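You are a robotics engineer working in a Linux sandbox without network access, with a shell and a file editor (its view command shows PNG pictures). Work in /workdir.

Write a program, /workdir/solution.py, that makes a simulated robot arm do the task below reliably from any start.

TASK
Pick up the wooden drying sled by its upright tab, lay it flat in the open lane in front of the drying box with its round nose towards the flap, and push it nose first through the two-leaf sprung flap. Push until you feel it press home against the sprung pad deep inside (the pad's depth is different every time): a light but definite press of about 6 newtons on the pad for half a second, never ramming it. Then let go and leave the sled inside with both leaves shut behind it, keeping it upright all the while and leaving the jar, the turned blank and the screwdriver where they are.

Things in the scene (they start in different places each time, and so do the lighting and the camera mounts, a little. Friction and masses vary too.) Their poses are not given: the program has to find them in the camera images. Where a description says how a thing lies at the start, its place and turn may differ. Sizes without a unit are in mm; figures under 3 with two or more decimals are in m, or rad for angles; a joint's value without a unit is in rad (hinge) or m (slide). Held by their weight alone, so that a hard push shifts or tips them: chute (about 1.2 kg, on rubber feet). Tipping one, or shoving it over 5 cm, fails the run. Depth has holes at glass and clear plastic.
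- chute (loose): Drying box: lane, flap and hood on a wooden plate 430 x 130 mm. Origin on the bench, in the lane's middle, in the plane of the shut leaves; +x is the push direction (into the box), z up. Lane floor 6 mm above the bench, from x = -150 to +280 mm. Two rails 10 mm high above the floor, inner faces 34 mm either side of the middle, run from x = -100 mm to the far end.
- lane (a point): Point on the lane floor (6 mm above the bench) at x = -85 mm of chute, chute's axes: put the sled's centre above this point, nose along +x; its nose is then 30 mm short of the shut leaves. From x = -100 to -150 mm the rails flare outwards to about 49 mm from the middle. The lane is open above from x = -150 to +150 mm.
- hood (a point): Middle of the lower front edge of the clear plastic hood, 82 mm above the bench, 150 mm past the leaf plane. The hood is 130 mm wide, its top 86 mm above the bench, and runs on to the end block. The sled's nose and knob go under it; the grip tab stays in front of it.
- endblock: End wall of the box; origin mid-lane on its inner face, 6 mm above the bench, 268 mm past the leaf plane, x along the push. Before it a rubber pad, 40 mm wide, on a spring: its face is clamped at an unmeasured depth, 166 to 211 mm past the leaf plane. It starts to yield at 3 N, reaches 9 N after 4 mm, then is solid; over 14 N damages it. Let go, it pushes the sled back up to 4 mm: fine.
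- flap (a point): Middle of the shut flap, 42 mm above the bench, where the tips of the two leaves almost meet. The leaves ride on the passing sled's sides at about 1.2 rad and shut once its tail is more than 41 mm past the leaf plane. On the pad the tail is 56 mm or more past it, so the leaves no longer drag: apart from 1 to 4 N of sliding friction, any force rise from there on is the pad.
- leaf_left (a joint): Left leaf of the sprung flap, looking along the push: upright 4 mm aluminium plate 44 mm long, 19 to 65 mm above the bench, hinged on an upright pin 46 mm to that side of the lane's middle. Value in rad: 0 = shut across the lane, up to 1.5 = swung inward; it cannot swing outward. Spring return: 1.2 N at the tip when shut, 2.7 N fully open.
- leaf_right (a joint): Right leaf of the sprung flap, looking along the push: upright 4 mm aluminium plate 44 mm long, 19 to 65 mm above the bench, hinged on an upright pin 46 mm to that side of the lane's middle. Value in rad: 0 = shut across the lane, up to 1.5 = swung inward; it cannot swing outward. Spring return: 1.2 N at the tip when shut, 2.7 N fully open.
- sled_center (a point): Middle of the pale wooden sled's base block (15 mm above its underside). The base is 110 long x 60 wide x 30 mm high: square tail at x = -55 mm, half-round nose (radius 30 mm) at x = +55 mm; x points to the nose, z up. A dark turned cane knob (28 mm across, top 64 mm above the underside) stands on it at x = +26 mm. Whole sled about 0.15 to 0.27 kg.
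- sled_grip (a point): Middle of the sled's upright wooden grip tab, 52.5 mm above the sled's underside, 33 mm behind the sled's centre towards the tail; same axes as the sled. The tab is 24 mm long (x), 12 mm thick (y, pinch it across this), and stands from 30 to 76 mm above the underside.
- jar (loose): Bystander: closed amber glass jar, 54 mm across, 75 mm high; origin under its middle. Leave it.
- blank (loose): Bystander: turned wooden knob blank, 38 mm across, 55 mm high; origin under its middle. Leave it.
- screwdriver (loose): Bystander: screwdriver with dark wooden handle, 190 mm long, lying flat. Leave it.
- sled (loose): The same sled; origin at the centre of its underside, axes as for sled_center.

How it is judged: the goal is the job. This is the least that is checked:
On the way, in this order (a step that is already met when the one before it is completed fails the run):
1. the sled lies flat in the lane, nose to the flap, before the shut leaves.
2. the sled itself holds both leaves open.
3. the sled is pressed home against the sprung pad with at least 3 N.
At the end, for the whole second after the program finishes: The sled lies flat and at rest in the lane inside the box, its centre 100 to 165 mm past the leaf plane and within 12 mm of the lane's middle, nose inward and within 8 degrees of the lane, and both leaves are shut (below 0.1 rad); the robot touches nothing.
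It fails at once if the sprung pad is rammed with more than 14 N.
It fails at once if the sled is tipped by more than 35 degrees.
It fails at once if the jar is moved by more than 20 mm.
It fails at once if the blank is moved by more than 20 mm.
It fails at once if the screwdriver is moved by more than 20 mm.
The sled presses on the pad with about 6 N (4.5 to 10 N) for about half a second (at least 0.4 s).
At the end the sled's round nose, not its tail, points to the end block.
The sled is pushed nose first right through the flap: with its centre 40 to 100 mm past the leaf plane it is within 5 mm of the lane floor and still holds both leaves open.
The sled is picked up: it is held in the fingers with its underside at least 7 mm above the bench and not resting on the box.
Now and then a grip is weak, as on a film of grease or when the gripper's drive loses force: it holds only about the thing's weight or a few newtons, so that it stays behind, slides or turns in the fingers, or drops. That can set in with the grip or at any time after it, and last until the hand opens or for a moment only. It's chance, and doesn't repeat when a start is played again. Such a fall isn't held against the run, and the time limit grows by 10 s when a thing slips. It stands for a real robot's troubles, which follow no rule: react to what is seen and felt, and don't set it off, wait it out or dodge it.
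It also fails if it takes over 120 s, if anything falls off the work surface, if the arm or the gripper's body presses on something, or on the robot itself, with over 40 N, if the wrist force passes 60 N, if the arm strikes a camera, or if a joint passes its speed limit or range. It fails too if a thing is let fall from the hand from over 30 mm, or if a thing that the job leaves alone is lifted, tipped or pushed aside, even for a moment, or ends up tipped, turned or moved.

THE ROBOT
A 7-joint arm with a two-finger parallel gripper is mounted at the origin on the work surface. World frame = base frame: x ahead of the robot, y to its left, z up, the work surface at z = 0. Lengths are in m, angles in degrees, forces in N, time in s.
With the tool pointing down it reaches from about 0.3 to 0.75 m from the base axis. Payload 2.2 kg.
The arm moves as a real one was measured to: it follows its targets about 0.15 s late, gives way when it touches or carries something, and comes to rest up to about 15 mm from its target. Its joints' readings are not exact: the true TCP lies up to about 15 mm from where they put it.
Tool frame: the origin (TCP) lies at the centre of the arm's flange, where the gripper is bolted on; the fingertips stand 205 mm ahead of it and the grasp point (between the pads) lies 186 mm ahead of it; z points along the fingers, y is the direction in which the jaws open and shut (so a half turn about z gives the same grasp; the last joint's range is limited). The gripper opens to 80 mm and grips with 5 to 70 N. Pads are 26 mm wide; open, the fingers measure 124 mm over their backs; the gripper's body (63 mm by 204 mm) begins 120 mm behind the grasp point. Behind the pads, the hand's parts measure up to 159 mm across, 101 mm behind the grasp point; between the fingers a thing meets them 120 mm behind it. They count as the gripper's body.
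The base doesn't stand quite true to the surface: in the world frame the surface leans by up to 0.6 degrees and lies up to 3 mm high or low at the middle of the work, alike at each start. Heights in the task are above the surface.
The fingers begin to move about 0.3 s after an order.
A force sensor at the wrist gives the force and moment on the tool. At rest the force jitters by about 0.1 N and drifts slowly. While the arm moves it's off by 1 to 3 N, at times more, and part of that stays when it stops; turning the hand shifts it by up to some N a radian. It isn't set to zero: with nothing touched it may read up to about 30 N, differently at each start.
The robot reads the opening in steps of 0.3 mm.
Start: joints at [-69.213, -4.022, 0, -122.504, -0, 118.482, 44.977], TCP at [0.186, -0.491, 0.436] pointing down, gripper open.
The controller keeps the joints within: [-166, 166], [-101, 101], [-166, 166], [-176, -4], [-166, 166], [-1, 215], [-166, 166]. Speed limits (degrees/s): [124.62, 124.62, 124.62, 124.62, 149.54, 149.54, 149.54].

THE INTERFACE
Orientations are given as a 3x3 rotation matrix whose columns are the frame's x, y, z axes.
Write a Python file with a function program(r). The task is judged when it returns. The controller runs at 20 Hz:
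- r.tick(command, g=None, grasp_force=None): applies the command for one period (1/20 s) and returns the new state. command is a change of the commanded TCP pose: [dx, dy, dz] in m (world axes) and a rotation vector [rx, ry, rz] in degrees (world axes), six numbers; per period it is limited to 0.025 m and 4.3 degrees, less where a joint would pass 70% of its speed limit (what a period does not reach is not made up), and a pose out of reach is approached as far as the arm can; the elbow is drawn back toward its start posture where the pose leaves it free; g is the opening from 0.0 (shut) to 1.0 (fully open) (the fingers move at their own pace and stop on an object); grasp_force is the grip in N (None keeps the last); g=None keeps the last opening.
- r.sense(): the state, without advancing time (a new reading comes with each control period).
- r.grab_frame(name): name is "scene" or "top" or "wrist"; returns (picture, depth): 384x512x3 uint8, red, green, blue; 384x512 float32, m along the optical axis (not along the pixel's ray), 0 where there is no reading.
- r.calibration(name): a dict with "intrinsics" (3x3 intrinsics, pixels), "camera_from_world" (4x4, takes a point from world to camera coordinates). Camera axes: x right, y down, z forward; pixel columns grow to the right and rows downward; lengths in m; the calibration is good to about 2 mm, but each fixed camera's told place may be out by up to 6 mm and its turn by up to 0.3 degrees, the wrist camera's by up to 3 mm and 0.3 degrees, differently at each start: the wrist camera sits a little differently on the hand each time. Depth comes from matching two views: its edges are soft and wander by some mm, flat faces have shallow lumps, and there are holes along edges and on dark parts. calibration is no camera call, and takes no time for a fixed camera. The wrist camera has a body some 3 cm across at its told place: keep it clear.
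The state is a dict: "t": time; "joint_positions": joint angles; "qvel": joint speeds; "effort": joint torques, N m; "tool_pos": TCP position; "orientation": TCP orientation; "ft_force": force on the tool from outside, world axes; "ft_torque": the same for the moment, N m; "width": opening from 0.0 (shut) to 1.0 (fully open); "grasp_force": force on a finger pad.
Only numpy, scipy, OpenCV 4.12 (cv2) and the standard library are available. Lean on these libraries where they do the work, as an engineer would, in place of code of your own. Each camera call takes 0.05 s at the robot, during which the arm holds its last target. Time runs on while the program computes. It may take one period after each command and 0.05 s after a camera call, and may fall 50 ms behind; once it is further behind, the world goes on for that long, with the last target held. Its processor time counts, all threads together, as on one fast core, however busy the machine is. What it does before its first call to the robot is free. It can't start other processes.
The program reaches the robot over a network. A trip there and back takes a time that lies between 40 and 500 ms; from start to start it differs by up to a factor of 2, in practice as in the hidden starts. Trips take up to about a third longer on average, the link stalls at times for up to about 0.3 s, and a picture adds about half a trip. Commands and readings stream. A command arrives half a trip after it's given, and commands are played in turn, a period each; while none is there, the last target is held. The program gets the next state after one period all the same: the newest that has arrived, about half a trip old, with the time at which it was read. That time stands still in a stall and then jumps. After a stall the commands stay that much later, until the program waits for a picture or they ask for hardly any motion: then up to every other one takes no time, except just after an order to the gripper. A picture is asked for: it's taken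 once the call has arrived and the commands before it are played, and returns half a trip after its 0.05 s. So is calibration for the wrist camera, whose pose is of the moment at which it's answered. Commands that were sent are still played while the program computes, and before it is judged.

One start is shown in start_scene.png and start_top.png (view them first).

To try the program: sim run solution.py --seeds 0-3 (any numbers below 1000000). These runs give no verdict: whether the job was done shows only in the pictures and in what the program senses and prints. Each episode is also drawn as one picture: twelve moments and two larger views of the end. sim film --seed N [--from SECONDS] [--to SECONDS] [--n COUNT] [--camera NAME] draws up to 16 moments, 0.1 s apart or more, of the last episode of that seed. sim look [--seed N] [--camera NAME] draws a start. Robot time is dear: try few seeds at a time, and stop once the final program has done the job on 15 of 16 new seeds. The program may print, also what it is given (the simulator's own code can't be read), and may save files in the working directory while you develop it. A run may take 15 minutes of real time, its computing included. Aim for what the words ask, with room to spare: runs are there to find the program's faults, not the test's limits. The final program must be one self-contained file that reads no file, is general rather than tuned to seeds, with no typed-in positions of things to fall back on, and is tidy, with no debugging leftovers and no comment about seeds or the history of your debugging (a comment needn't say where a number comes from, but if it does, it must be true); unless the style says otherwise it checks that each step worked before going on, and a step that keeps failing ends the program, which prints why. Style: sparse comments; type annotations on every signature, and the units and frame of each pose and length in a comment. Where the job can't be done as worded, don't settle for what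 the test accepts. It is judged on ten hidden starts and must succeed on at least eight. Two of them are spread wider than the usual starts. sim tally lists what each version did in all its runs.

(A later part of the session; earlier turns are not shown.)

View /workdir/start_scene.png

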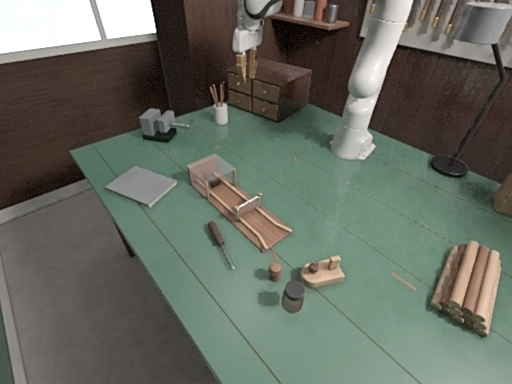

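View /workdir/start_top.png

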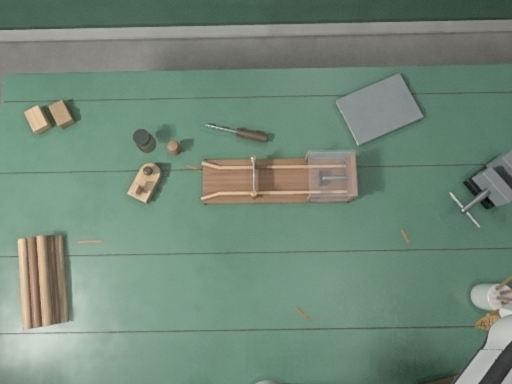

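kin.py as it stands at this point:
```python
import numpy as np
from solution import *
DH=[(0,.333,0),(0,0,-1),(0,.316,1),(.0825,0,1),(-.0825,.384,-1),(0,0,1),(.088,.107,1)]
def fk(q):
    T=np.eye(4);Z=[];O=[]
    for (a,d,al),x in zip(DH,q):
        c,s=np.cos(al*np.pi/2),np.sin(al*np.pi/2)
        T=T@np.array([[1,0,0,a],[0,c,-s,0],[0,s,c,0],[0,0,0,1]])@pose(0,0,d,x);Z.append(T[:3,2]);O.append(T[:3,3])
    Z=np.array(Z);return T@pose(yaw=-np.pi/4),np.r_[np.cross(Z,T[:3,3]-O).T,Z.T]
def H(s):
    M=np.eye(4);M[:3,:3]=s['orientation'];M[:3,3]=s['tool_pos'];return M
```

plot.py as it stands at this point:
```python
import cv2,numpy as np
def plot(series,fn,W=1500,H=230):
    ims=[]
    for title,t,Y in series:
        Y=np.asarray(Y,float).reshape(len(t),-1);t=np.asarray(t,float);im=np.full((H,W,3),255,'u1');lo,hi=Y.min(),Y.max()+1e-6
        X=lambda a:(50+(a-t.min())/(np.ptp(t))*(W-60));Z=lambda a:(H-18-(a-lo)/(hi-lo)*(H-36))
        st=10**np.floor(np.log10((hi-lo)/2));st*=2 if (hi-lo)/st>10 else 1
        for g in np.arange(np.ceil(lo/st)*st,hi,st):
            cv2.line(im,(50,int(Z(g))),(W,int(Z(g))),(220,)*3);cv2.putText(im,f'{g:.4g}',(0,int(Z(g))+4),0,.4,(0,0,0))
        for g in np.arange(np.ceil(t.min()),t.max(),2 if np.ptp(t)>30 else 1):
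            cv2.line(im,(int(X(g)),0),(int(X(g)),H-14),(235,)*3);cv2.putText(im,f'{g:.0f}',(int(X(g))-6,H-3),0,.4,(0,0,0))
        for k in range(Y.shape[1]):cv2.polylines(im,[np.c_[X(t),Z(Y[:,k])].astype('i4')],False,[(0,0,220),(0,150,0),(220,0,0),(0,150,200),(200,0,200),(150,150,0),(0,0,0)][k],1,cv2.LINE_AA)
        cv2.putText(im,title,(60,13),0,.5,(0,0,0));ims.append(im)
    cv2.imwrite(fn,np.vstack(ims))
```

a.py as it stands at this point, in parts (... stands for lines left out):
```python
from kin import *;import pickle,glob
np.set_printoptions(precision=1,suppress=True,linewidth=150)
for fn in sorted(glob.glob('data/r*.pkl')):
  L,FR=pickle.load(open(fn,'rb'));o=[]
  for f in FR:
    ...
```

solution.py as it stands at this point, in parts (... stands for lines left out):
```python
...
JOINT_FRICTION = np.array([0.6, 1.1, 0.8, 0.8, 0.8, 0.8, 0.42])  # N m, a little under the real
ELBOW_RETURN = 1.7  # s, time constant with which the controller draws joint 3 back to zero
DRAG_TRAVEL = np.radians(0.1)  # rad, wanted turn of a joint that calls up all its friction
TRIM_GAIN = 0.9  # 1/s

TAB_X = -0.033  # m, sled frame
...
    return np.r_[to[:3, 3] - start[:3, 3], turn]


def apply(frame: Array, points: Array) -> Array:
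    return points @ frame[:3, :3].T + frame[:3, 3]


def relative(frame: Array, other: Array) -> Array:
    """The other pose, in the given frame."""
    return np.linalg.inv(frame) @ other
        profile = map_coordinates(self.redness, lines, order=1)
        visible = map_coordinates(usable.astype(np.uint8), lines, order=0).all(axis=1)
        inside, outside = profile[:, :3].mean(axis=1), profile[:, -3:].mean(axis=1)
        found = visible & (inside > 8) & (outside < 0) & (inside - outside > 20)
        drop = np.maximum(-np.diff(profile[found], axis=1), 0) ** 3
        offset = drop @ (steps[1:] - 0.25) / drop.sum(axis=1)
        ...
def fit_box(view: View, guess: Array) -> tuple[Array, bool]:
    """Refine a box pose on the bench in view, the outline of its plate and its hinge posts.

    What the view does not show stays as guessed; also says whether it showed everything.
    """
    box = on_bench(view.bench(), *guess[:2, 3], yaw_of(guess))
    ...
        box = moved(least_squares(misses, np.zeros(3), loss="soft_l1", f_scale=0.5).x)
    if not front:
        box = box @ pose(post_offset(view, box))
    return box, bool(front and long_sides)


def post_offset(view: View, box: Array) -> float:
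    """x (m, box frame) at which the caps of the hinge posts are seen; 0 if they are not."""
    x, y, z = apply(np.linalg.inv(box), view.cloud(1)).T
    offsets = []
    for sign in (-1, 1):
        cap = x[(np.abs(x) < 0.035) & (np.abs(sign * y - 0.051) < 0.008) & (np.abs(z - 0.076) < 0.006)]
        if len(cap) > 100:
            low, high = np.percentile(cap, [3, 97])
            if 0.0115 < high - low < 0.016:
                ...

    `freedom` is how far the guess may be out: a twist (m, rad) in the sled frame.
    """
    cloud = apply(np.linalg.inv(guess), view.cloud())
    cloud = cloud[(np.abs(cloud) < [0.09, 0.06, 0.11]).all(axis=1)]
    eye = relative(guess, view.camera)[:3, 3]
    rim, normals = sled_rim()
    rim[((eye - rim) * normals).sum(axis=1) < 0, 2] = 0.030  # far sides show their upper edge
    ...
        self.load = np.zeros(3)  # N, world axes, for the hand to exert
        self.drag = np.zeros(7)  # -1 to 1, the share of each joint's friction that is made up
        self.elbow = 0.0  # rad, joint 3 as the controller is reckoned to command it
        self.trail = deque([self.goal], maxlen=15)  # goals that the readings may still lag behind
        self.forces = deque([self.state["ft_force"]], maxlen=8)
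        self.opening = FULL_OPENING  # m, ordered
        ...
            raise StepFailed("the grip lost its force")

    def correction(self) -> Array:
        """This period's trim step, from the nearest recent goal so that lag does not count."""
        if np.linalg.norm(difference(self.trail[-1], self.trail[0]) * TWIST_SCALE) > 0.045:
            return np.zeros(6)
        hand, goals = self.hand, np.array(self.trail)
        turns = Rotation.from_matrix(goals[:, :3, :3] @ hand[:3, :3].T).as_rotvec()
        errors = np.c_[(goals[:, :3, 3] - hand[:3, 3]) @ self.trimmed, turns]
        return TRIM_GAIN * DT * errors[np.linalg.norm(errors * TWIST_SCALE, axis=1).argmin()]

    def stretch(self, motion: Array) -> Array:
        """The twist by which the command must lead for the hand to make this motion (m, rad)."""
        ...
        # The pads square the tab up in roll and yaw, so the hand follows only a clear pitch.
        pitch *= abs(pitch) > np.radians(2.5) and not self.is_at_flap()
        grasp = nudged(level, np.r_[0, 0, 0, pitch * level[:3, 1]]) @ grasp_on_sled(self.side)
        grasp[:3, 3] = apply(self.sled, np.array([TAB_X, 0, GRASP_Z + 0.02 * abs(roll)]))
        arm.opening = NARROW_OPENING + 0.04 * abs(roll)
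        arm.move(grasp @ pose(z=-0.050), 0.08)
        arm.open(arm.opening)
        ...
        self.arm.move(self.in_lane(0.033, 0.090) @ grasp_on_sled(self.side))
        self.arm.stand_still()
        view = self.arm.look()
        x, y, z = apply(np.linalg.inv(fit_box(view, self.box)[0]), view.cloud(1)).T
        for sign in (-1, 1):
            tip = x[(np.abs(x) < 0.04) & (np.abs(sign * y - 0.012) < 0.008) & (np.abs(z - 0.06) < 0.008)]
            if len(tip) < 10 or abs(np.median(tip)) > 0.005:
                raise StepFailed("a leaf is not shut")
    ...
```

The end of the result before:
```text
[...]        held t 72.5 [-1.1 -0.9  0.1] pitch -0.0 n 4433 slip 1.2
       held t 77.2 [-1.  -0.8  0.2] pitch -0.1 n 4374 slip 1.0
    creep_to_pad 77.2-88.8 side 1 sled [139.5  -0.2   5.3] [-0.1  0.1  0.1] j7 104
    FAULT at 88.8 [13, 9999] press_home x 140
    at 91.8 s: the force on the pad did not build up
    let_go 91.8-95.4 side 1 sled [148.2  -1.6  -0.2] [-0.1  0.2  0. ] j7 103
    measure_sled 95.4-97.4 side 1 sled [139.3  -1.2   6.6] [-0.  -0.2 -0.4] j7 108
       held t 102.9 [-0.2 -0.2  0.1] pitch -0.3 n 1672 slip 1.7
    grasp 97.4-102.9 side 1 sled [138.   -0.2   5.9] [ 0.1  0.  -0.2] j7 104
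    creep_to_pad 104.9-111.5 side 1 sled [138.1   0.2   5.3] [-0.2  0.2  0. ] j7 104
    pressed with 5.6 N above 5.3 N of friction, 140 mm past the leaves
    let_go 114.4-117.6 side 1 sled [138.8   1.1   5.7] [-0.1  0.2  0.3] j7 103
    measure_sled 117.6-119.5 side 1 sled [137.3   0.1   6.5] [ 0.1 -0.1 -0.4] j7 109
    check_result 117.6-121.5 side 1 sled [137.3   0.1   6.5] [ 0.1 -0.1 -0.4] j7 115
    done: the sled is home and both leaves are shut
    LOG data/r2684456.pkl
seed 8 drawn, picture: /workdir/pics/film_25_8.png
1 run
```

```bash
cd /workdir; cat > a.py <<'E'
from kin import *;from plot import *;import pickle,sys
L,FR=pickle.load(open(sys.argv[1],'rb'));L=[l for l in L if float(sys.argv[2])<l[1]['t']<float(sys.argv[3])];t=np.array([l[1]['t'] for l in L])
E=np.array([difference(H(L[i][1])@pose(z=.186),L[max(i-10,0)][2]) for i in range(len(L))]);tr=np.array([l[3] for l in L]);q=np.array([l[1]['joint_positions'] for l in L])
plot([('e',t,np.clip(E[:,:3]*1e3,-10,10)),('er',t,np.clip(np.degrees(E[:,3:]),-3,3)),('trim',t,tr*TWIST_SCALE*1e3),('q1,3,5',t,q[:,[0,2,4]]),('z',t,[l[2][2,3] for l in L]),('dt',t,np.diff(t,prepend=t[0]))],'m.png')
E
python3 a.py data/r2674141.pkl 55 115
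```

View /workdir/m.png

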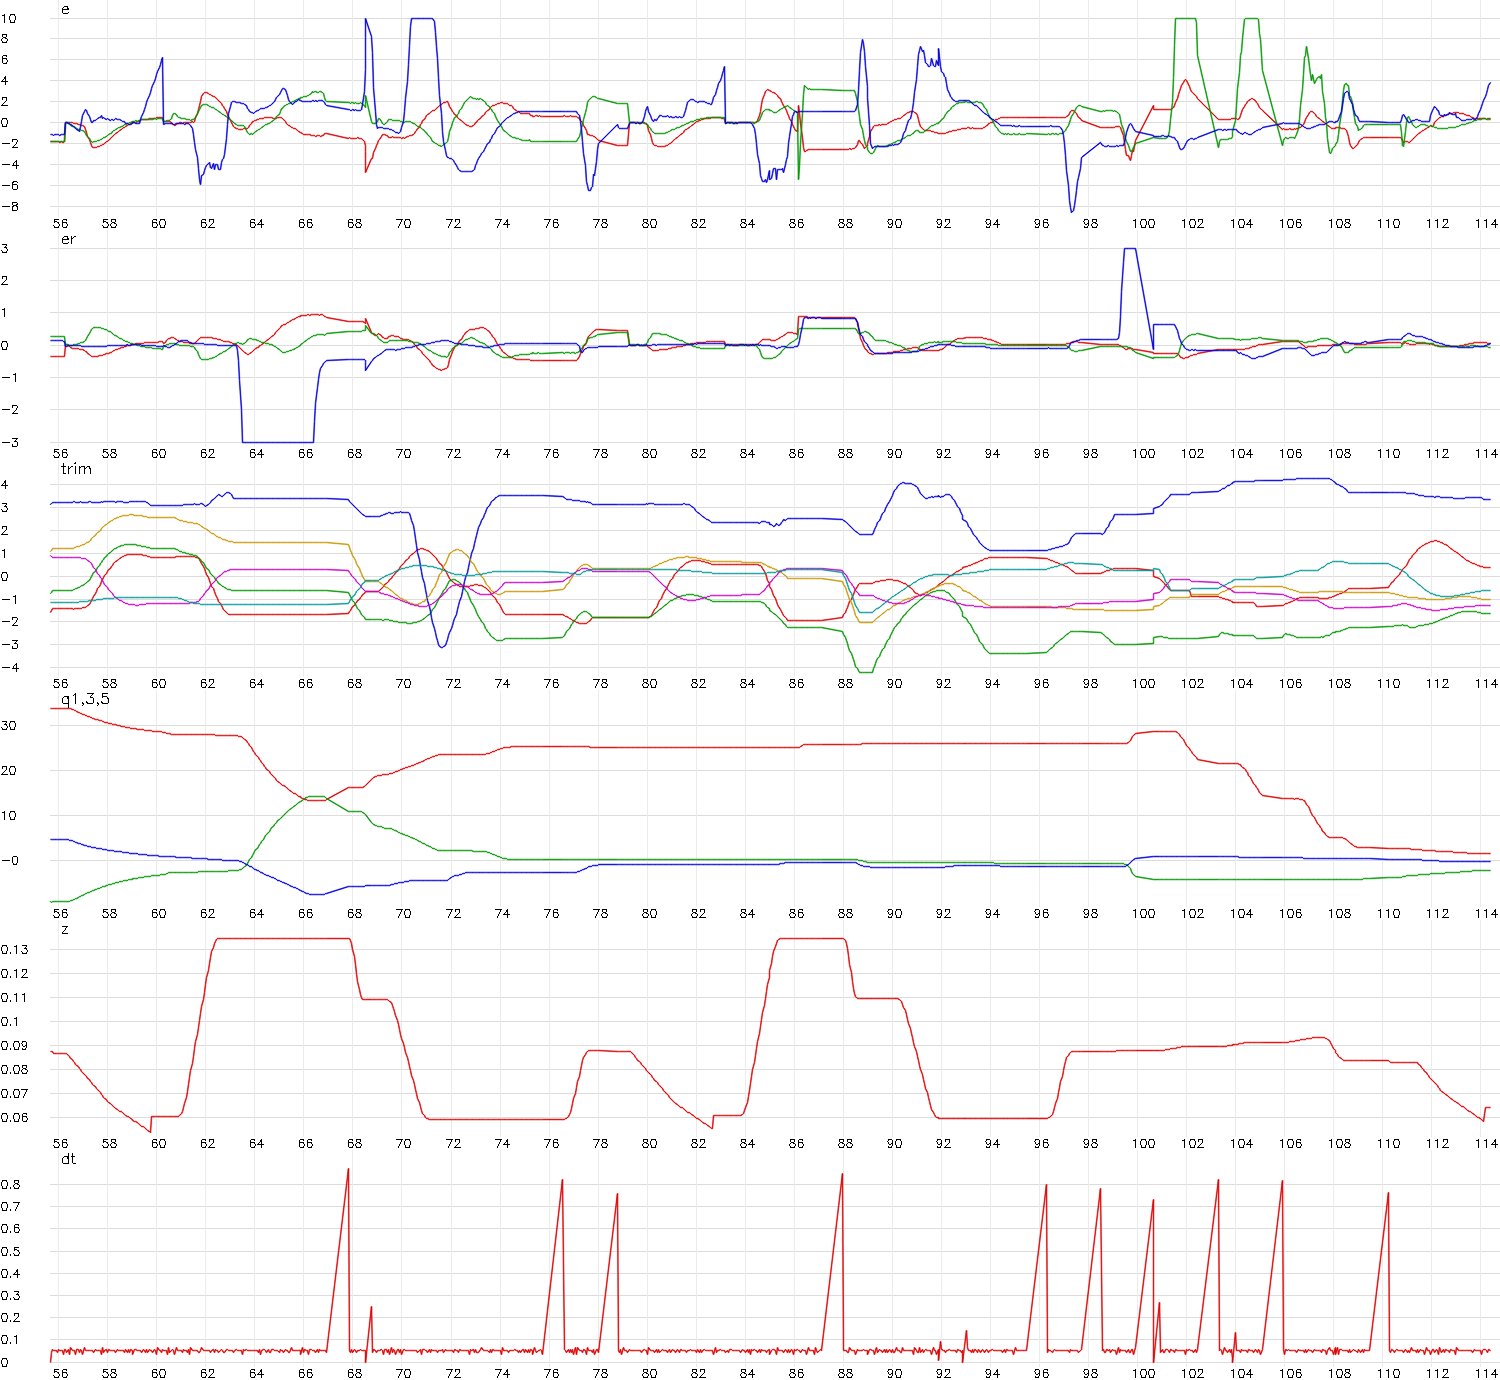

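```bash
cd /workdir; python3 - <<'E'
s=open('solution.py').read()
def rep(a,b):
    global s
    assert s.count(a)==1,a
    s=s.replace(a,b)
rep('maxlen=15)','maxlen=20)')
rep('TRIM_GAIN = 0.9','TRIM_GAIN = 0.75')
rep('''        if np.linalg.norm(difference(self.trail[-1], self.trail[0]) * TWIST_SCALE) > 0.045:
            return''','''        travel = difference(self.trail[-1], self.trail[0]) * TWIST_SCALE
        if np.linalg.norm(travel) > 0.060:
            return''')
rep('''self.trimmed, turns]
        return TRIM_GAIN * DT * errors[np.linalg.norm(errors * TWIST_SCALE, axis=1).argmin()]
''','''self.trimmed, turns] * TWIST_SCALE
        error = errors[np.linalg.norm(errors, axis=1).argmin()]
        if np.linalg.norm(travel) > 0.012:
            error -= travel * (error @ travel) / (travel @ travel)
        return TRIM_GAIN * DT * error / TWIST_SCALE
''')
rep("This period's trim step, from the nearest recent goal so that lag does not count.","This period's trim step (m, rad): the error across the recent path, so not the lag.")
rep('(outside < 0)','(outside < 5)')
rep('return box, bool(front and long_sides)','return box, long_sides')
rep('also says whether it showed everything.','also says whether the sides showed at length.')
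rep('''        grasp[:3, 3] = apply(self.sled, np.array([TAB_X, 0, GRASP_Z + 0.02 * abs(roll)]))
''','''        back = 0.003 * self.is_at_flap()  # leaves the fingers more room before the hood
        grasp[:3, 3] = apply(self.sled, np.array([TAB_X - back, 0, GRASP_Z + 0.02 * abs(roll)]))
''')
rep('''        cap = x[(np.abs(x) < 0.035) & (np.abs(sign * y - 0.051) < 0.008) & (np.abs(z - 0.076) < 0.006)]
''','''        cap = within(points, [0, sign * 0.051, 0.076], [0.035, 0.008, 0.006])[:, 0]
''')
rep('''    x, y, z = apply(np.linalg.inv(box), view.cloud(1)).T
''','''    points = apply(np.linalg.inv(box), view.cloud(1))
''')
rep('''        x, y, z = apply(np.linalg.inv(fit_box(view, self.box)[0]), view.cloud(1)).T
''','''        points = apply(np.linalg.inv(fit_box(view, self.box)[0]), view.cloud(1))
''')
rep('''x[(np.abs(x) < 0.04) & (np.abs(sign * y - 0.012) < 0.008) & (np.abs(z - 0.06) < 0.008)]''','''within(points, [0, sign * 0.012, 0.060], [0.040, 0.008, 0.008])[:, 0]''')
rep('''    cloud = apply(np.linalg.inv(guess), view.cloud())
    cloud = cloud[(np.abs(cloud) < [0.09, 0.06, 0.11]).all(axis=1)]
''','''    cloud = within(apply(np.linalg.inv(guess), view.cloud()), [0, 0, 0], [0.09, 0.06, 0.11])
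''')
rep('''def relative(''','''def within(points: Array, centre: list[float], reach: list[float]) -> Array:
    """The points that lie within `reach` of `centre` on each axis (m, the points' frame)."""
    return points[(np.abs(points - centre) < reach).all(axis=1)]


def relative(''')
rep('''def apply(frame: Array, points: Array) -> Array:
''','''def apply(frame: Array, points: Array) -> Array:
    """Take points (m) from a frame into its parent."""
''')
open('solution.py','w').write(s)
E
awk 'length>100{print FILENAME": "FNR}' solution.py; cat solution.py; sed -i 's/for ff,dt,k in.*/for ff,dt,k in((1,.1,.75),):/; s/(10,.85)/(10,.85),(16,.9)/' fake.py; python3 fake.py
cat > a.py <<'E'
from kin import *;import pickle,glob
for fn in sorted(glob.glob('data/r*.pkl'))[2:14]:
    L,FR=pickle.load(open(fn,'rb'));d=pickle.load(open('data/p0_870.pkl','rb'))['top_cal']
    v=View(FR[0][1],d['intrinsics'],np.linalg.inv(d['camera_from_world']))
    try:g=Grid(v,np.array([.5,0]),.6)
    except StepFailed:continue
    yaws=np.radians(np.arange(0,360,12));m,p=g.match(sled_template,.075,yaws);i,j=((p[:2]-g.corner)/CELL).astype(int);g.layers[i-18:i+18,j-18:j+18]=0
    print(round(m,2),g.match(sled_template,.075,yaws))
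E
python3 a.py
```

```text
"""Lay the drying sled in the lane and push it through the flap until it presses home.

Lengths are in m, angles in rad, forces in N and times in s. A pose is a 4x4 matrix, in the
world frame unless a comment says otherwise. Frames:
  hand  the tool's axes, with the origin at the grasp point
  sled  origin at the centre of its underside, x to the nose, z up
  box   origin on the bench, mid-lane in the plane of the shut leaves, x inward, z up
  grid  world x and y, with heights above the bench
"""
from collections import deque
from collections.abc import Callable
from dataclasses import dataclass
from typing import Any

import cv2
import numpy as np
from scipy.ndimage import map_coordinates
from scipy.optimize import least_squares
from scipy.spatial.transform import Rotation

Array = np.ndarray
Template = Callable[[Array, Array], tuple[Array, Array]]

DT = 0.05  # s, control period
LAST_START = 108.0  # s, no new attempt begins later
LAST_REPEAT = 92.0  # s, the same once the pad has been pressed
ATTEMPTS = 6

GRASP_DEPTH = 0.186  # m, flange to grasp point along the tool's z
FULL_OPENING = 0.080  # m
NARROW_OPENING = 0.030  # m, clears the tab and fits between the open leaves
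EMPTY_GAP = 0.006  # m, fingers closer than this hold nothing
GRIP_FORCE = 50.0  # N
WRIST_RANGE = np.radians(157)  # rad, usable turn of the last joint either way
TWIST_SCALE = np.repeat([1, 0.2], 3)  # weighs the angles of a twist by a lever of 0.2 m

# Each link's a (m), d (m) and alpha (rad), in the modified Denavit-Hartenberg form
LINKS = np.array([(0, 0.333, 0), (0, 0, -1), (0, 0.316, 1), (0.0825, 0, 1), (-0.0825, 0.384, -1),
                  (0, 0, 1), (0.088, 0.107, 1)]) * [1, 1, np.pi / 2]
JOINT_STIFFNESS = np.diag([40.0, 30.0, 50.0, 25.0, 35.0, 25.0, 10.0])  # N m/rad
FLANGE_STIFFNESS = np.diag([750.0] * 3 + [15.0] * 3)  # N/m and N m/rad
JOINT_FRICTION = np.array([0.6, 1.1, 0.8, 0.8, 0.8, 0.8, 0.42])  # N m, a little under the real
ELBOW_RETURN = 1.7  # s, time constant with which the controller draws joint 3 back to zero
DRAG_TRAVEL = np.radians(0.1)  # rad, wanted turn of a joint that calls up all its friction
TRIM_GAIN = 0.75  # 1/s

TAB_X = -0.033  # m, sled frame
GRASP_Z = 0.056  # m, sled frame
LOOK_RISE = 0.070  # m, hand above its grasp pose when looking at the sled
CARRY_Z = 0.028  # m, sled's underside above the bench: clears the rails, and a slip is harmless
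HIGH_CARRY_Z = 0.100  # m, the same where there is no way round the bystanders

FLOOR_Z = 0.006  # m, box frame
HOOD_Z = 0.085  # m, box frame
# m, x of the sled's centre in the box frame
APPROACH_X, LAY_X, CREEP_X, FIRST_PAD_X = -0.110, -0.085, 0.092, 0.105
LAST_HAND_X = 0.133  # m, box frame: any further and the fingers near the hood
PUSH_SPEED, CREEP_SPEED = 0.025, 0.005  # m/s
SLED_WEIGHT = 2.0  # N, roughly
FLOOR_LOAD = 12.0  # N, of the sled on the floor while pushing, so that the box does not skid
PRESS_FORCE = 6.3  # N, above the sliding friction
PRESS_TIME = 0.3  # s, as felt; the lag of link and arm adds 0.2 s or more

# m and rad, sled frame: how far a guess of the sled's pose may be out
FREE = np.array([0.02, 0.02, 0.01, 0.2, 0.2, 0.3])
PINCHED = np.array([0.01, 0.005, 0.01, 0.001, 0.1, 0.001])  # the pads fix roll and yaw

CELL = 0.004  # m, grid pitch
HEIGHT_UNIT = 0.03  # m, a height error that counts as much as a wrong colour


class StepFailed(Exception):
    """A step did not work; the job may be taken up again from a fresh look."""


# Geometry


def pose(x: float = 0.0, y: float = 0.0, z: float = 0.0, yaw: float = 0.0) -> Array:
    """A shift in m and a turn about z in rad, in the frame that it is applied to."""
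    c, s = np.cos(yaw), np.sin(yaw)
    return np.array([[c, -s, 0, x], [s, c, 0, y], [0, 0, 1, z], [0, 0, 0, 1.0]])


def nudged(base: Array, twist: Array) -> Array:
    """The pose shifted by twist[:3] (m) and turned by twist[3:] (rad), in its parent's axes."""
    out = base.copy()
    out[:3, 3] += twist[:3]
    out[:3, :3] = Rotation.from_rotvec(twist[3:]).as_matrix() @ base[:3, :3]
    return out


def difference(to: Array, start: Array) -> Array:
    """The twist (m, rad) that nudges one pose to another."""
    turn = Rotation.from_matrix(to[:3, :3] @ start[:3, :3].T).as_rotvec()
    return np.r_[to[:3, 3] - start[:3, 3], turn]


def apply(frame: Array, points: Array) -> Array:
    """Take points (m) from a frame into its parent."""
    return points @ frame[:3, :3].T + frame[:3, 3]


def within(points: Array, centre: list[float], reach: list[float]) -> Array:
    """The points that lie within `reach` of `centre` on each axis (m, the points' frame)."""
    return points[(np.abs(points - centre) < reach).all(axis=1)]


def relative(frame: Array, other: Array) -> Array:
    """The other pose, in the given frame."""
    return np.linalg.inv(frame) @ other


def yaw_of(frame: Array) -> float:
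    return float(np.arctan2(frame[1, 0], frame[0, 0]))


def tilt_of(frame: Array) -> float:
    return float(np.arccos(np.clip(frame[2, 2], -1, 1)))


def wrap(angle: float) -> float:
    return (angle + np.pi) % (2 * np.pi) - np.pi


def on_bench(bench: Array, x: float, y: float, yaw: float) -> Array:
    """The pose at world x, y (m) that lies on the plane z = bench @ (x, y, 1)."""
    return nudged(pose(x, y, bench @ [x, y, 1], yaw), np.array([0, 0, 0, bench[1], -bench[0], 0]))


def grasp_on_sled(side: int) -> Array:
    """Hand pose in the sled frame; side +1 puts the camera over the nose, -1 behind the tail."""
    return pose(TAB_X, 0, GRASP_Z) @ np.diag([side, -side, -1.0, 1.0])


def wrist_angle(hand: Array) -> float:
    """Roughly the last joint's angle (rad) with the hand pointing down at this pose."""
    return wrap(np.pi / 4 + np.arctan2(hand[1, 3], hand[0, 3]) - yaw_of(hand))


def hand_turn(start: Array, end: Array) -> float:
    """Turn about the vertical (rad) between two hand poses that keeps the last joint in range."""
    swing = np.arctan2(end[1, 3], end[0, 3]) - np.arctan2(start[1, 3], start[0, 3])
    rough = swing + wrist_angle(start) - wrist_angle(end)
    return rough + wrap(yaw_of(end) - yaw_of(start) - rough)


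def usable_sides(*sleds: Array) -> list[int]:
    """The grasps with which the last joint reaches all of these sled poses."""
    return [side for side in (-1, 1)
            if all(abs(wrist_angle(sled @ grasp_on_sled(side))) < WRIST_RANGE for sled in sleds)]


# Shapes


def base_outline(x: Array, y: Array) -> Array:
    """Signed distance (m) from the outline of the sled's base, sled frame."""
    return np.maximum(np.hypot(np.maximum(x - 0.025, 0), y) - 0.030, -0.055 - x)


def sled_surface(points: Array) -> Array:
    """Signed distance (m) from the sled's top and sides, sled frame."""
    x, y, z = points.T
    base = np.maximum(base_outline(x, y), z - 0.030)
    knob = np.maximum(np.hypot(x - 0.026, y) - 0.014, z - 0.064)
    tab = np.maximum(np.maximum(np.abs(x - TAB_X) - 0.012, np.abs(y) - 0.006), z - 0.076)
    return np.minimum(base, np.minimum(knob, tab))


def sled_rim() -> tuple[Array, Array]:
    """Points (m) round the sled's underside and their outward normals, sled frame."""
    rim = [(x, 0.030 * s, 0, s) for s in (-1, 1) for x in np.arange(-0.052, 0.025, 0.002)]
    rim += [(-0.055, y, -1, 0) for y in np.arange(-0.026, 0.027, 0.002)]
    rim += [(0.025 + 0.030 * np.cos(a), 0.030 * np.sin(a), np.cos(a), np.sin(a))
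            for a in np.linspace(-1.5, 1.5, 41)]
    table = np.array(rim)
    return np.pad(table[:, :2], ((0, 0), (0, 1))), np.pad(table[:, 2:], ((0, 0), (0, 1)))


def plate_rim() -> tuple[Array, Array]:
    """Points (m) round the open part of the box's plate and their outward normals, box frame."""
    rim = [(x, 0.065 * s, FLOOR_Z, 0, s, 0)
           for s in (-1, 1) for x in np.arange(-0.135, 0.130, 0.003)]
    rim += [(-0.150, y, FLOOR_Z, -1, 0, 0) for y in np.arange(-0.040, 0.041, 0.002)]
    table = np.array(rim)
    return table[:, :3], table[:, 3:]


def sled_template(x: Array, y: Array) -> tuple[Array, Array]:
    """The sled's height layer and the cells that count, at x, y (m) in the sled frame."""
    outline = base_outline(x, y)
    height = 0.030 * (outline < 0)
    height[np.hypot(x - 0.026, y) < 0.014] = 0.062
    height[(np.abs(x - TAB_X) < 0.012) & (np.abs(y) < 0.006)] = 0.070
    return height[..., None] / HEIGHT_UNIT, outline < 0.010


def box_template(x: Array, y: Array) -> tuple[Array, Array]:
    """The box's height, wood and hole layers and the cells that count, at x, y (m), box frame."""
    outline = np.maximum(np.abs(x - 0.065) - 0.215, np.abs(y) - 0.065)
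    hood = (outline < 0) & (x > 0.150)
    height = np.where(hood, HOOD_Z, 0.008 * (outline < 0))
    height[(np.abs(x) < 0.005) & (np.abs(y) < 0.050)] = 0.050
    return np.dstack([height / HEIGHT_UNIT, (outline < 0) & ~hood, hood]), outline < 0.012


# Vision


class View:
    """One colour and depth picture, with its points (m) in the world frame."""

    def __init__(self, frame: tuple[Array, Array], intrinsics: Array, camera: Array) -> None:
        colour, depth = frame
        self.intrinsics, self.camera = intrinsics, camera
        rows, columns = np.indices(depth.shape)
        pixels = np.dstack([columns, rows, np.ones_like(rows)])
        self.rays = pixels @ (camera[:3, :3] @ np.linalg.inv(intrinsics)).T
        self.points = camera[:3, 3] + self.rays * depth[..., None]
        self.measured = depth > 0
        self.clear = np.ones(depth.shape, bool)
        self.redness = colour[..., 0].astype(np.float32) - colour[..., 1]

    def hide_fingers(self, hand: Array, opening: float) -> None:
        """Leave out the fingers, which stand `opening` (m) apart at this hand pose."""
        x, y, z = np.moveaxis(apply(np.linalg.inv(hand), self.points), -1, 0)
        beside_gap = (z < 0.017) & (np.abs(x) < 0.020) & (np.abs(y) > opening / 2 - 0.004)
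        fingers = self.measured & (beside_gap | (z < -0.035))
        self.clear = cv2.dilate(fingers.astype(np.uint8), np.ones((11, 11), np.uint8)) == 0

    def cloud(self, stride: int = 2) -> Array:
        return self.points[::stride, ::stride][(self.measured & self.clear)[::stride, ::stride]]

    def project(self, points: Array) -> Array:
        pixels = apply(np.linalg.inv(self.camera), points) @ self.intrinsics.T
        return pixels[..., :2] / pixels[..., 2:]

    def bench(self) -> Array:
        """The plane z = result @ (x, y, 1) (m, world frame) through the green surface."""
        green = self.measured & self.clear & (self.redness < -8)
        points = self.points[green & (np.abs(self.points[..., 2]) < 0.035)][::11]
        if len(points) < 300:
            raise StepFailed("the bench is not in view")
        design = np.c_[points[:, :2], np.ones(len(points))]
        keep = np.ones(len(points), bool)
        for tolerance in (0.012, 0.006, 0.003, 0.003):
            plane = np.linalg.lstsq(design[keep], points[keep, 2], rcond=None)[0]
            keep = np.abs(design @ plane - points[:, 2]) < tolerance
        return plane

    def wood_edges(self, points: Array, normals: Array, reach: int,
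                   usable: Array) -> tuple[Array, Array, Array]:
        """Where wood turns to green within `reach` pixels of outline points (m, world frame).

        Returns which points have such an edge, and for those its pixel and its pixel normal.
        """
        pixels = self.project(points)
        outward = self.project(points + 0.001 * normals) - pixels
        outward /= np.linalg.norm(outward, axis=1, keepdims=True)
        steps = np.arange(-reach, reach + 0.1, 0.5)
        lines = np.moveaxis(pixels[:, None] + steps[:, None] * outward[:, None], -1, 0)[::-1]
        profile = map_coordinates(self.redness, lines, order=1)
        visible = map_coordinates(usable.astype(np.uint8), lines, order=0).all(axis=1)
        inside, outside = profile[:, :3].mean(axis=1), profile[:, -3:].mean(axis=1)
        found = visible & (inside > 8) & (outside < 5) & (inside - outside > 20)
        drop = np.maximum(-np.diff(profile[found], axis=1), 0) ** 3
        offset = drop @ (steps[1:] - 0.25) / drop.sum(axis=1)
        return found, pixels[found] + offset[:, None] * outward[found], outward[found]


class Grid:
    """A view flattened to layers of height, wood colour and depth holes (glass, clear plastic)."""

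    def __init__(self, view: View, centre: Array, radius: float) -> None:
        """Covers `radius` (m) either way from `centre` (m, world x and y)."""
        self.bench = view.bench()
        self.corner = centre - radius
        size = int(2 * radius / CELL) + 1
        missing = (~view.measured).astype(np.uint8)
        hole = cv2.morphologyEx(missing, cv2.MORPH_OPEN, np.ones((5, 5), np.uint8)) > 0
        points, eye, rays = view.points.copy(), view.camera[:3, 3], view.rays[hole]
        points[hole] = eye + rays * (HOOD_Z - eye[2]) / rays[:, 2:]
        height = points[..., 2] - points[..., :2] @ self.bench[:2] - self.bench[2]
        cells = np.round((points[..., :2] - self.corner) / CELL).astype(int)
        used = (view.measured | hole) & view.clear & ((cells >= 0) & (cells < size)).all(axis=-1)
        index = cells[used] @ [size, 1]

        def total(values: Array) -> Array:
            return np.bincount(index, values[used], size * size).reshape(size, size)

        count = total(used)
        nearby = cv2.blur(count, (3, 3))
        self.seen = (nearby > 0.05).astype(np.float32)
        layers = (np.clip(height, 0, 0.1) / HEIGHT_UNIT, (view.redness > 4) & ~hole, hole)
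        self.layers = np.dstack([
            np.where(count > 0, sums / np.maximum(count, 1),
                     cv2.blur(sums, (3, 3)) / np.maximum(nearby, 0.05))
            for sums in map(total, layers)]).astype(np.float32)

    def match(self, template: Template, size: float, yaws: Array) -> tuple[float, Array]:
        """Least mismatch (0 is perfect) and its x, y (m) and yaw (rad) in the grid frame."""
        half = int(size / CELL)
        x, y = np.mgrid[-half:half + 1, -half:half + 1] * CELL
        unseen_cost = 0.6

        def correlate(image: Array, kernel: Array) -> Array:
            return cv2.filter2D(image, -1, kernel.astype(np.float32),
                                borderType=cv2.BORDER_CONSTANT)

        results = []
        for yaw in yaws:
            c, s = np.cos(yaw), np.sin(yaw)
            model, counted = template(c * x + s * y, c * y - s * x)
            layers = self.layers[..., :model.shape[2]]
            energy = (model ** 2).sum(axis=2)
            cost = correlate((layers ** 2).sum(axis=2), counted)
            cost += (1 - unseen_cost) * correlate(self.seen, energy)
            for k in range(model.shape[2]):
                cost -= 2 * correlate(layers[..., k], model[..., k])
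            cell = np.unravel_index(cost.argmin(), cost.shape)
            results.append((float(cost[cell] / energy.sum() + unseen_cost),
                            np.r_[self.corner + CELL * np.array(cell), yaw]))
        return min(results, key=lambda result: result[0])
< truncated lines 325-727 >
...be for the push."""
        self.choose_side()
        side = self.side if self.side in usable_sides(self.in_lane(APPROACH_X)) else -self.side
        self.arm.move(self.in_lane(-0.035 - 0.025 * side, 0.120) @ grasp_on_sled(side))
        self.arm.stand_still()
        view = self.arm.look()
        grid = Grid(view, self.box[:2, 3], 0.25)
        rough = grid.find("box", box_template, 0.30, np.array([yaw_of(self.box)]), limit=0.7)
        box, complete = fit_box(view, rough)
        if not complete or np.linalg.norm(difference(box, self.box)[:3]) > 0.05:
            raise StepFailed("the wrist camera does not confirm the place of the box")
        self.box, self.bench = box, grid.bench

    def measure_sled(self) -> None:
        """Look at the sled from above, again if it was not where it was expected."""
        for _ in range(3):
            self.choose_side()
            expected, inside = self.sled, self.is_at_flap()
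            back = 0.05 if inside and self.side > 0 else 0.0  # keeps the camera off the hood
            self.arm.opening = FULL_OPENING
            self.arm.move(self.level(expected) @ pose(-back, 0, LOOK_RISE + FLOOR_Z)
                          @ grasp_on_sled(self.side))
            self.arm.stand_still()
            self.arm.open(FULL_OPENING)
            view = self.arm.look()
            grid = Grid(view, expected[:2, 3], 0.16)
            grid.seen *= grid.layers[..., 2] < 0.2  # the hood may cover the nose
            grid.layers *= grid.seen[..., None]
            spread = np.radians([0] if inside else np.arange(-60, 61, 12))
            self.sled = find_sled(view, grid, yaw_of(self.box if inside else expected) + spread)
            self.bench = grid.bench
            if (np.abs(relative(self.box, self.sled)[:2, 3]) < [0.2, 0.06]).all():
                self.box, _ = fit_box(view, self.box)
            if tilt_of(self.sled) > np.radians(30):
                raise StepFailed("the sled does not stand upright")
            if not self.map_aligned:
                self.grid.corner = self.grid.corner + (self.sled - expected)[:2, 3]
                self.map_aligned = True
            surprise = relative(expected, self.sled)
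            if np.linalg.norm(surprise[:2, 3]) < 0.045 and abs(yaw_of(surprise)) < 0.5:
                return
        raise StepFailed("the views of the sled do not agree")

    def grasp(self) -> Array:
        """Pinch the tab; returns the wrist force (N, world axes) of the empty hand there."""
        arm = self.arm
        level = self.level(self.sled)
        roll, pitch = difference(relative(level, self.sled), np.eye(4))[3:5]
        # The pads square the tab up in roll and yaw, so the hand follows only a clear pitch.
        pitch *= abs(pitch) > np.radians(2.5) and not self.is_at_flap()
        grasp = nudged(level, np.r_[0, 0, 0, pitch * level[:3, 1]]) @ grasp_on_sled(self.side)
        back = 0.003 * self.is_at_flap()  # leaves the fingers more room before the hood
        grasp[:3, 3] = apply(self.sled, np.array([TAB_X - back, 0, GRASP_Z + 0.02 * abs(roll)]))
        arm.opening = NARROW_OPENING + 0.04 * abs(roll)
        arm.move(grasp @ pose(z=-0.050), 0.08)
        arm.open(arm.opening)
        arm.settle(0.003)
        arm.move(grasp, 0.04, force_limit=6.0)
        arm.settle(0.0015)
        empty = arm.force(6)
        arm.pinch()
        square = self.held = np.linalg.inv(grasp_on_sled(self.side))
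        self.grip_fit = self.see_held(arm.look())
        offset = self.grip_fit.shift_from(square).mean(axis=0)
        if np.linalg.norm(offset) > 0.011:
            raise StepFailed("the fingers are not on the middle of the tab")
        self.held = pose(*offset) @ square
        return empty

    def see_held(self, view: View) -> SledFit:
        """The sled as the wrist camera sees it, in the hand frame."""
        fit = fit_sled(view, self.carried(), PINCHED)
        return SledFit(relative(self.arm.hand, fit.frame), fit.support)

    def check_grip(self, tolerance: float = 0.002) -> View:
        """Make sure that the sled has moved by less than `tolerance` (m) in the fingers."""
        view = self.arm.look()
        now, first = self.see_held(view), self.grip_fit
        slip = np.linalg.norm(first.shift_from(now.frame)[:, [0, 2]], axis=1).mean()
        if slip > tolerance or len(now.support) < 0.25 * len(first.support):
            raise StepFailed("the sled has shifted in the fingers")
        return view

    def carry(self, end: Array) -> None:
        """Lift the sled and bring it over the bench pose `end`, round the bystanders."""
        arm, start = self.arm, self.level(self.sled)
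        turn = hand_turn(arm.goal, self.hand_for(end))
        stop, clearance = plan_route(self.grid, self.obstacles, start, end, turn)
        rise = pose(z=CARRY_Z if clearance > 0.006 else HIGH_CARRY_Z)
        self.aloft = True
        arm.move(self.hand_for(start @ rise), 0.05, force_limit=12.0)
        self.check_grip()
        for yaw in (yaw_of(start), yaw_of(end)):
            arm.move(self.hand_for(on_bench(self.bench, *stop, yaw) @ rise), 0.15, force_limit=12.0)
        legs = int(np.linalg.norm(end[:2, 3] - stop) / 0.13) + 1
        for place in np.linspace(stop, end[:2, 3], legs + 1)[1:]:
            self.check_grip()
            arm.move(self.hand_for(on_bench(self.bench, *place, yaw_of(end)) @ rise), 0.10,
                     force_limit=4.0)

    def lower(self, surface: Array, load: float) -> None:
        """Lower the sled towards the pose `surface` until something bears `load` (N) of it."""
        arm = self.arm
        hanging = arm.force(6)[2]
        while arm.force()[2] - hanging < load:
            height = relative(surface, arm.goal @ self.held)[2, 3]
            if height < -0.015:
                raise StepFailed("no support was felt under the sled")
            speed = np.clip(1.5 * height, 0.007, 0.03 if height > 0.03 else 0.012)
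            arm.goal = pose(z=-speed * DT) @ arm.goal
            arm.tick()
        arm.halt()
        self.aloft = False

    def lay_in_lane(self) -> Array:
        """Returns the wrist force (N, world axes) of the freely hanging sled."""
        arm = self.arm
        self.carry(self.in_lane(APPROACH_X, 0.0))
        arm.move(self.hand_for(self.in_lane(LAY_X, CARRY_Z)), 0.05, force_limit=4.0)
        arm.stand_still()
        self.box, _ = fit_box(arm.look(), self.box)
        arm.move(self.hand_for(self.in_lane(LAY_X, CARRY_Z - 0.003)), 0.04, force_limit=4.0)
        arm.settle(0.0015)
        hanging = arm.force(6)
        self.lower(self.in_lane(LAY_X), 2.0)
        self.check_grip()
        if abs(relative(self.box, self.carried())[2, 3] - FLOOR_Z) > 0.005:
            raise StepFailed("the sled did not come to rest on the lane floor")
        return hanging

    def turn_on_bench(self) -> None:
        """Take the sled a quarter turn on, where no one grasp reaches from it to the lane."""
        stop, _ = plan_route(self.grid, self.obstacles, self.sled, self.sled, 2 * np.pi)
        self.carry(on_bench(self.bench, *stop, yaw_of(self.sled) - np.pi / 2))

    def depth(self) -> float:
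        """x (m) of the held sled's centre in the box frame."""
        return relative(self.box, self.carried())[0, 3]

    def slide(self, speed: float, hanging: Array) -> float:
        """One period along the lane at `speed` (m/s), bearing down and giving way to the rails.

        Returns the force (N) against the push; `hanging` is the wrist force of the free sled.
        """
        arm, axes = self.arm, self.box[:3, :3]
        along, across, up = (arm.force() - hanging) @ axes
        sled = relative(self.box, arm.goal @ self.held)
        rubbing = across - np.clip(across, -1.0, 1.0)
        y = sled[1, 3] + DT * np.clip(0.001 * rubbing - 0.7 * sled[1, 3], -0.004, 0.004)
        z = sled[2, 3] + DT * np.clip(FLOOR_Z - sled[2, 3], -0.002, 0.002)
        bearing = -arm.load @ axes[:, 2] + 0.9 * DT * (self.floor_load - up)
        arm.load = -np.clip(bearing, 0, self.floor_load + 8) * axes[:, 2]
        arm.trimmed = np.outer(axes[:, 1], axes[:, 1])
        arm.goal = self.hand_for(self.box @ pose(sled[0, 3] + speed * DT, y, z))
        arm.tick()
        return -along

    def slide_to(self, x: float, hanging: Array) -> None:
        """Slide the sled's centre to x (m, box frame)."""
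        speed = 0.0
        while abs(left := x - relative(self.box, self.arm.goal @ self.held)[0, 3]) > 0.0005:
            speed = min(speed + 0.004, PUSH_SPEED, 0.006 + 5 * abs(left))
            if abs(self.slide(np.copysign(speed, left), hanging)) > 17.0:
                raise StepFailed("the sled jammed in the lane")

    def push_through_flap(self, hanging: Array) -> None:
        start = self.depth()
        if start > CREEP_X - 0.005:
            self.slide_to(start - 0.020, hanging)  # a run-up, to feel the friction before the pad
            for _ in range(20):
                self.slide(0.0, hanging)
            return
        for x in np.linspace(start, CREEP_X, int((CREEP_X - start) / 0.040) + 2)[1:]:
            self.slide_to(x, hanging)
            self.box, _ = fit_box(self.check_grip(0.003), self.box)

    def creep_to_pad(self, hanging: Array) -> float:
        """Creep on until the force rises; returns the sliding friction (N) just before that."""
        start, history = self.depth(), []
        while relative(self.box, self.arm.hand)[0, 3] < LAST_HAND_X:
            force, x = self.slide(CREEP_SPEED, hanging), self.depth()
            history.append((x, force))
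            behind = [f for at, f in history if x - 0.007 < at < x - 0.0015]
            if behind and x > max(FIRST_PAD_X, start + 0.007) and force > np.median(behind) + 2.0:
                return float(np.median(behind))
            if force > 13.0 or len(history) * DT > 30.0:
                raise StepFailed("the sled jammed short of the pad")
        raise StepFailed("the pad was not felt")

    def press_home(self, hanging: Array) -> None:
        arm = self.arm
        friction = self.creep_to_pad(hanging)
        contact, began, force = self.depth(), arm.state["t"], 2.0
        pressed = []  # times and pad forces of the present press
        while not pressed or pressed[-1][0] - pressed[0][0] < PRESS_TIME:
            speed = np.clip(0.0014 * (PRESS_FORCE - force), -0.004, CREEP_SPEED)
            force = self.slide(speed, hanging) - friction
            pressed = pressed + [(arm.state["t"], force)] if 5.4 < force < 9.0 else []
            if self.depth() > contact + 0.008 or arm.state["t"] > began + 8.0:
                self.floor_load = FLOOR_LOAD + 7.0  # in case it is the box that gives way
                raise StepFailed("the force on the pad did not build up")
        self.last_start = LAST_REPEAT
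        print(f"pressed with {np.mean(pressed, axis=0)[1]:.1f} N above {friction:.1f} N of "
              f"friction, {1000 * self.depth():.0f} mm past the leaves")

    def let_go(self) -> None:
        """Put the sled down if it is in the air, open the fingers and rise clear."""
        arm = self.arm
        held_on, arm.holding = arm.holding, False
        arm.halt()
        if held_on:
            arm.stand_still()
            self.sled = self.carried()
        if self.aloft and arm.gap > EMPTY_GAP:
            try:
                self.lower(self.level(self.sled), 3.0)
            except StepFailed as failure:
                print(failure)
        self.aloft = False
        if arm.opening < NARROW_OPENING:
            arm.open(NARROW_OPENING)
        height = arm.goal[2, 3] - self.bench @ [*arm.goal[:2, 3], 1]
        arm.move(pose(z=max(FLOOR_Z + GRASP_Z + LOOK_RISE - height, 0)) @ arm.goal, 0.06)

    def check_result(self) -> None:
        pressed = self.sled
        self.measure_sled()
        x = relative(self.box, self.sled)[0, 3]
        if abs(relative(pressed, self.sled)[0, 3]) > 0.010:
            raise StepFailed("the sled is not where the hand pressed")
        if not (self.lies_in_lane() and 0.100 < x < 0.165):
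            raise StepFailed("the sled does not lie home in the lane")
        self.arm.move(self.in_lane(0.033, 0.090) @ grasp_on_sled(self.side))
        self.arm.stand_still()
        view = self.arm.look()
        points = apply(np.linalg.inv(fit_box(view, self.box)[0]), view.cloud(1))
        for sign in (-1, 1):
            tip = within(points, [0, sign * 0.012, 0.060], [0.040, 0.008, 0.008])[:, 0]
            if len(tip) < 10 or abs(np.median(tip)) > 0.005:
                raise StepFailed("a leaf is not shut")

    def attempt(self) -> bool:
        """Carry the job on from wherever the sled lies; True once it is done."""
        self.measure_sled()
        self.choose_side()
        in_lane = self.is_at_flap() or self.lies_in_lane()
        hanging = self.grasp() - [0, 0, SLED_WEIGHT]
        if not in_lane:
            if self.side not in usable_sides(self.in_lane(APPROACH_X)):
                self.turn_on_bench()
                self.let_go()
                return False
            hanging = self.lay_in_lane()
        self.push_through_flap(hanging)
        self.press_home(hanging)
        self.let_go()
        self.check_result()
        return True

    def run(self) -> None:
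        self.measure_box()
        for _ in range(ATTEMPTS):
            try:
                if self.attempt():
                    print("done: the sled is home and both leaves are shut")
                    return
            except StepFailed as failure:
                print(f"at {self.arm.state['t']:.1f} s: {failure}")
                self.let_go()
            if self.arm.state["t"] > self.last_start:
                raise StepFailed("no time is left for another attempt")
        raise StepFailed(f"{ATTEMPTS} attempts did not do the job")


def program(r: Any) -> None:
    try:
        Job(r).run()
    except StepFailed as failure:
        print(f"giving up: {failure}")
settle, desc dev, settle, lift dev, settle, lower dev, push dev, rise dev
1 0.1 0.75 [0.2 0.8 0.2 1.7 0.2 0.7 0.9 1.5] [0.4 0.9 0.2 0.9 0.2 0.4 0.6 1.2] [1.7 0.3 0.6 1.3 1.5 0.4 0.8 6.8] [0.2 0.5 0.2 2.7 0.2 1.3 1.3 2.3]
0.12 (0.4291996563332042, array([ 0.784     , -0.288     ,  0.41887902]))
0.11 (0.36270752008244467, array([0.268, 0.596, 0.   ]))
0.16 (0.3709826770571051, array([0.844     , 0.588     , 3.97935069]))
0.09 (0.4190460620580718, array([0.612    , 0.06     , 6.0737458]))
0.11 (0.43820665423889515, array([ 0.792     , -0.32      ,  5.02654825]))
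0.11 (0.4065248038562986, array([ 0.908, -0.368,  0.   ]))
0.1 (0.4158726164581593, array([ 0.608, -0.112,  0.   ]))
0.13 (0.3255552703449922, array([0.884     , 0.556     , 3.76991118]))
0.11 (0.41718463423978136, array([0.852     , 0.6       , 3.76991118]))
0.1 (0.4001941366378605, array([0.816     , 0.6       , 3.97935069]))
0.15 (0.3812328827238955, array([0.832     , 0.6       , 3.76991118]))
0.11 (0.43820665423889515, array([ 0.792     , -0.32      ,  5.02654825]))
```

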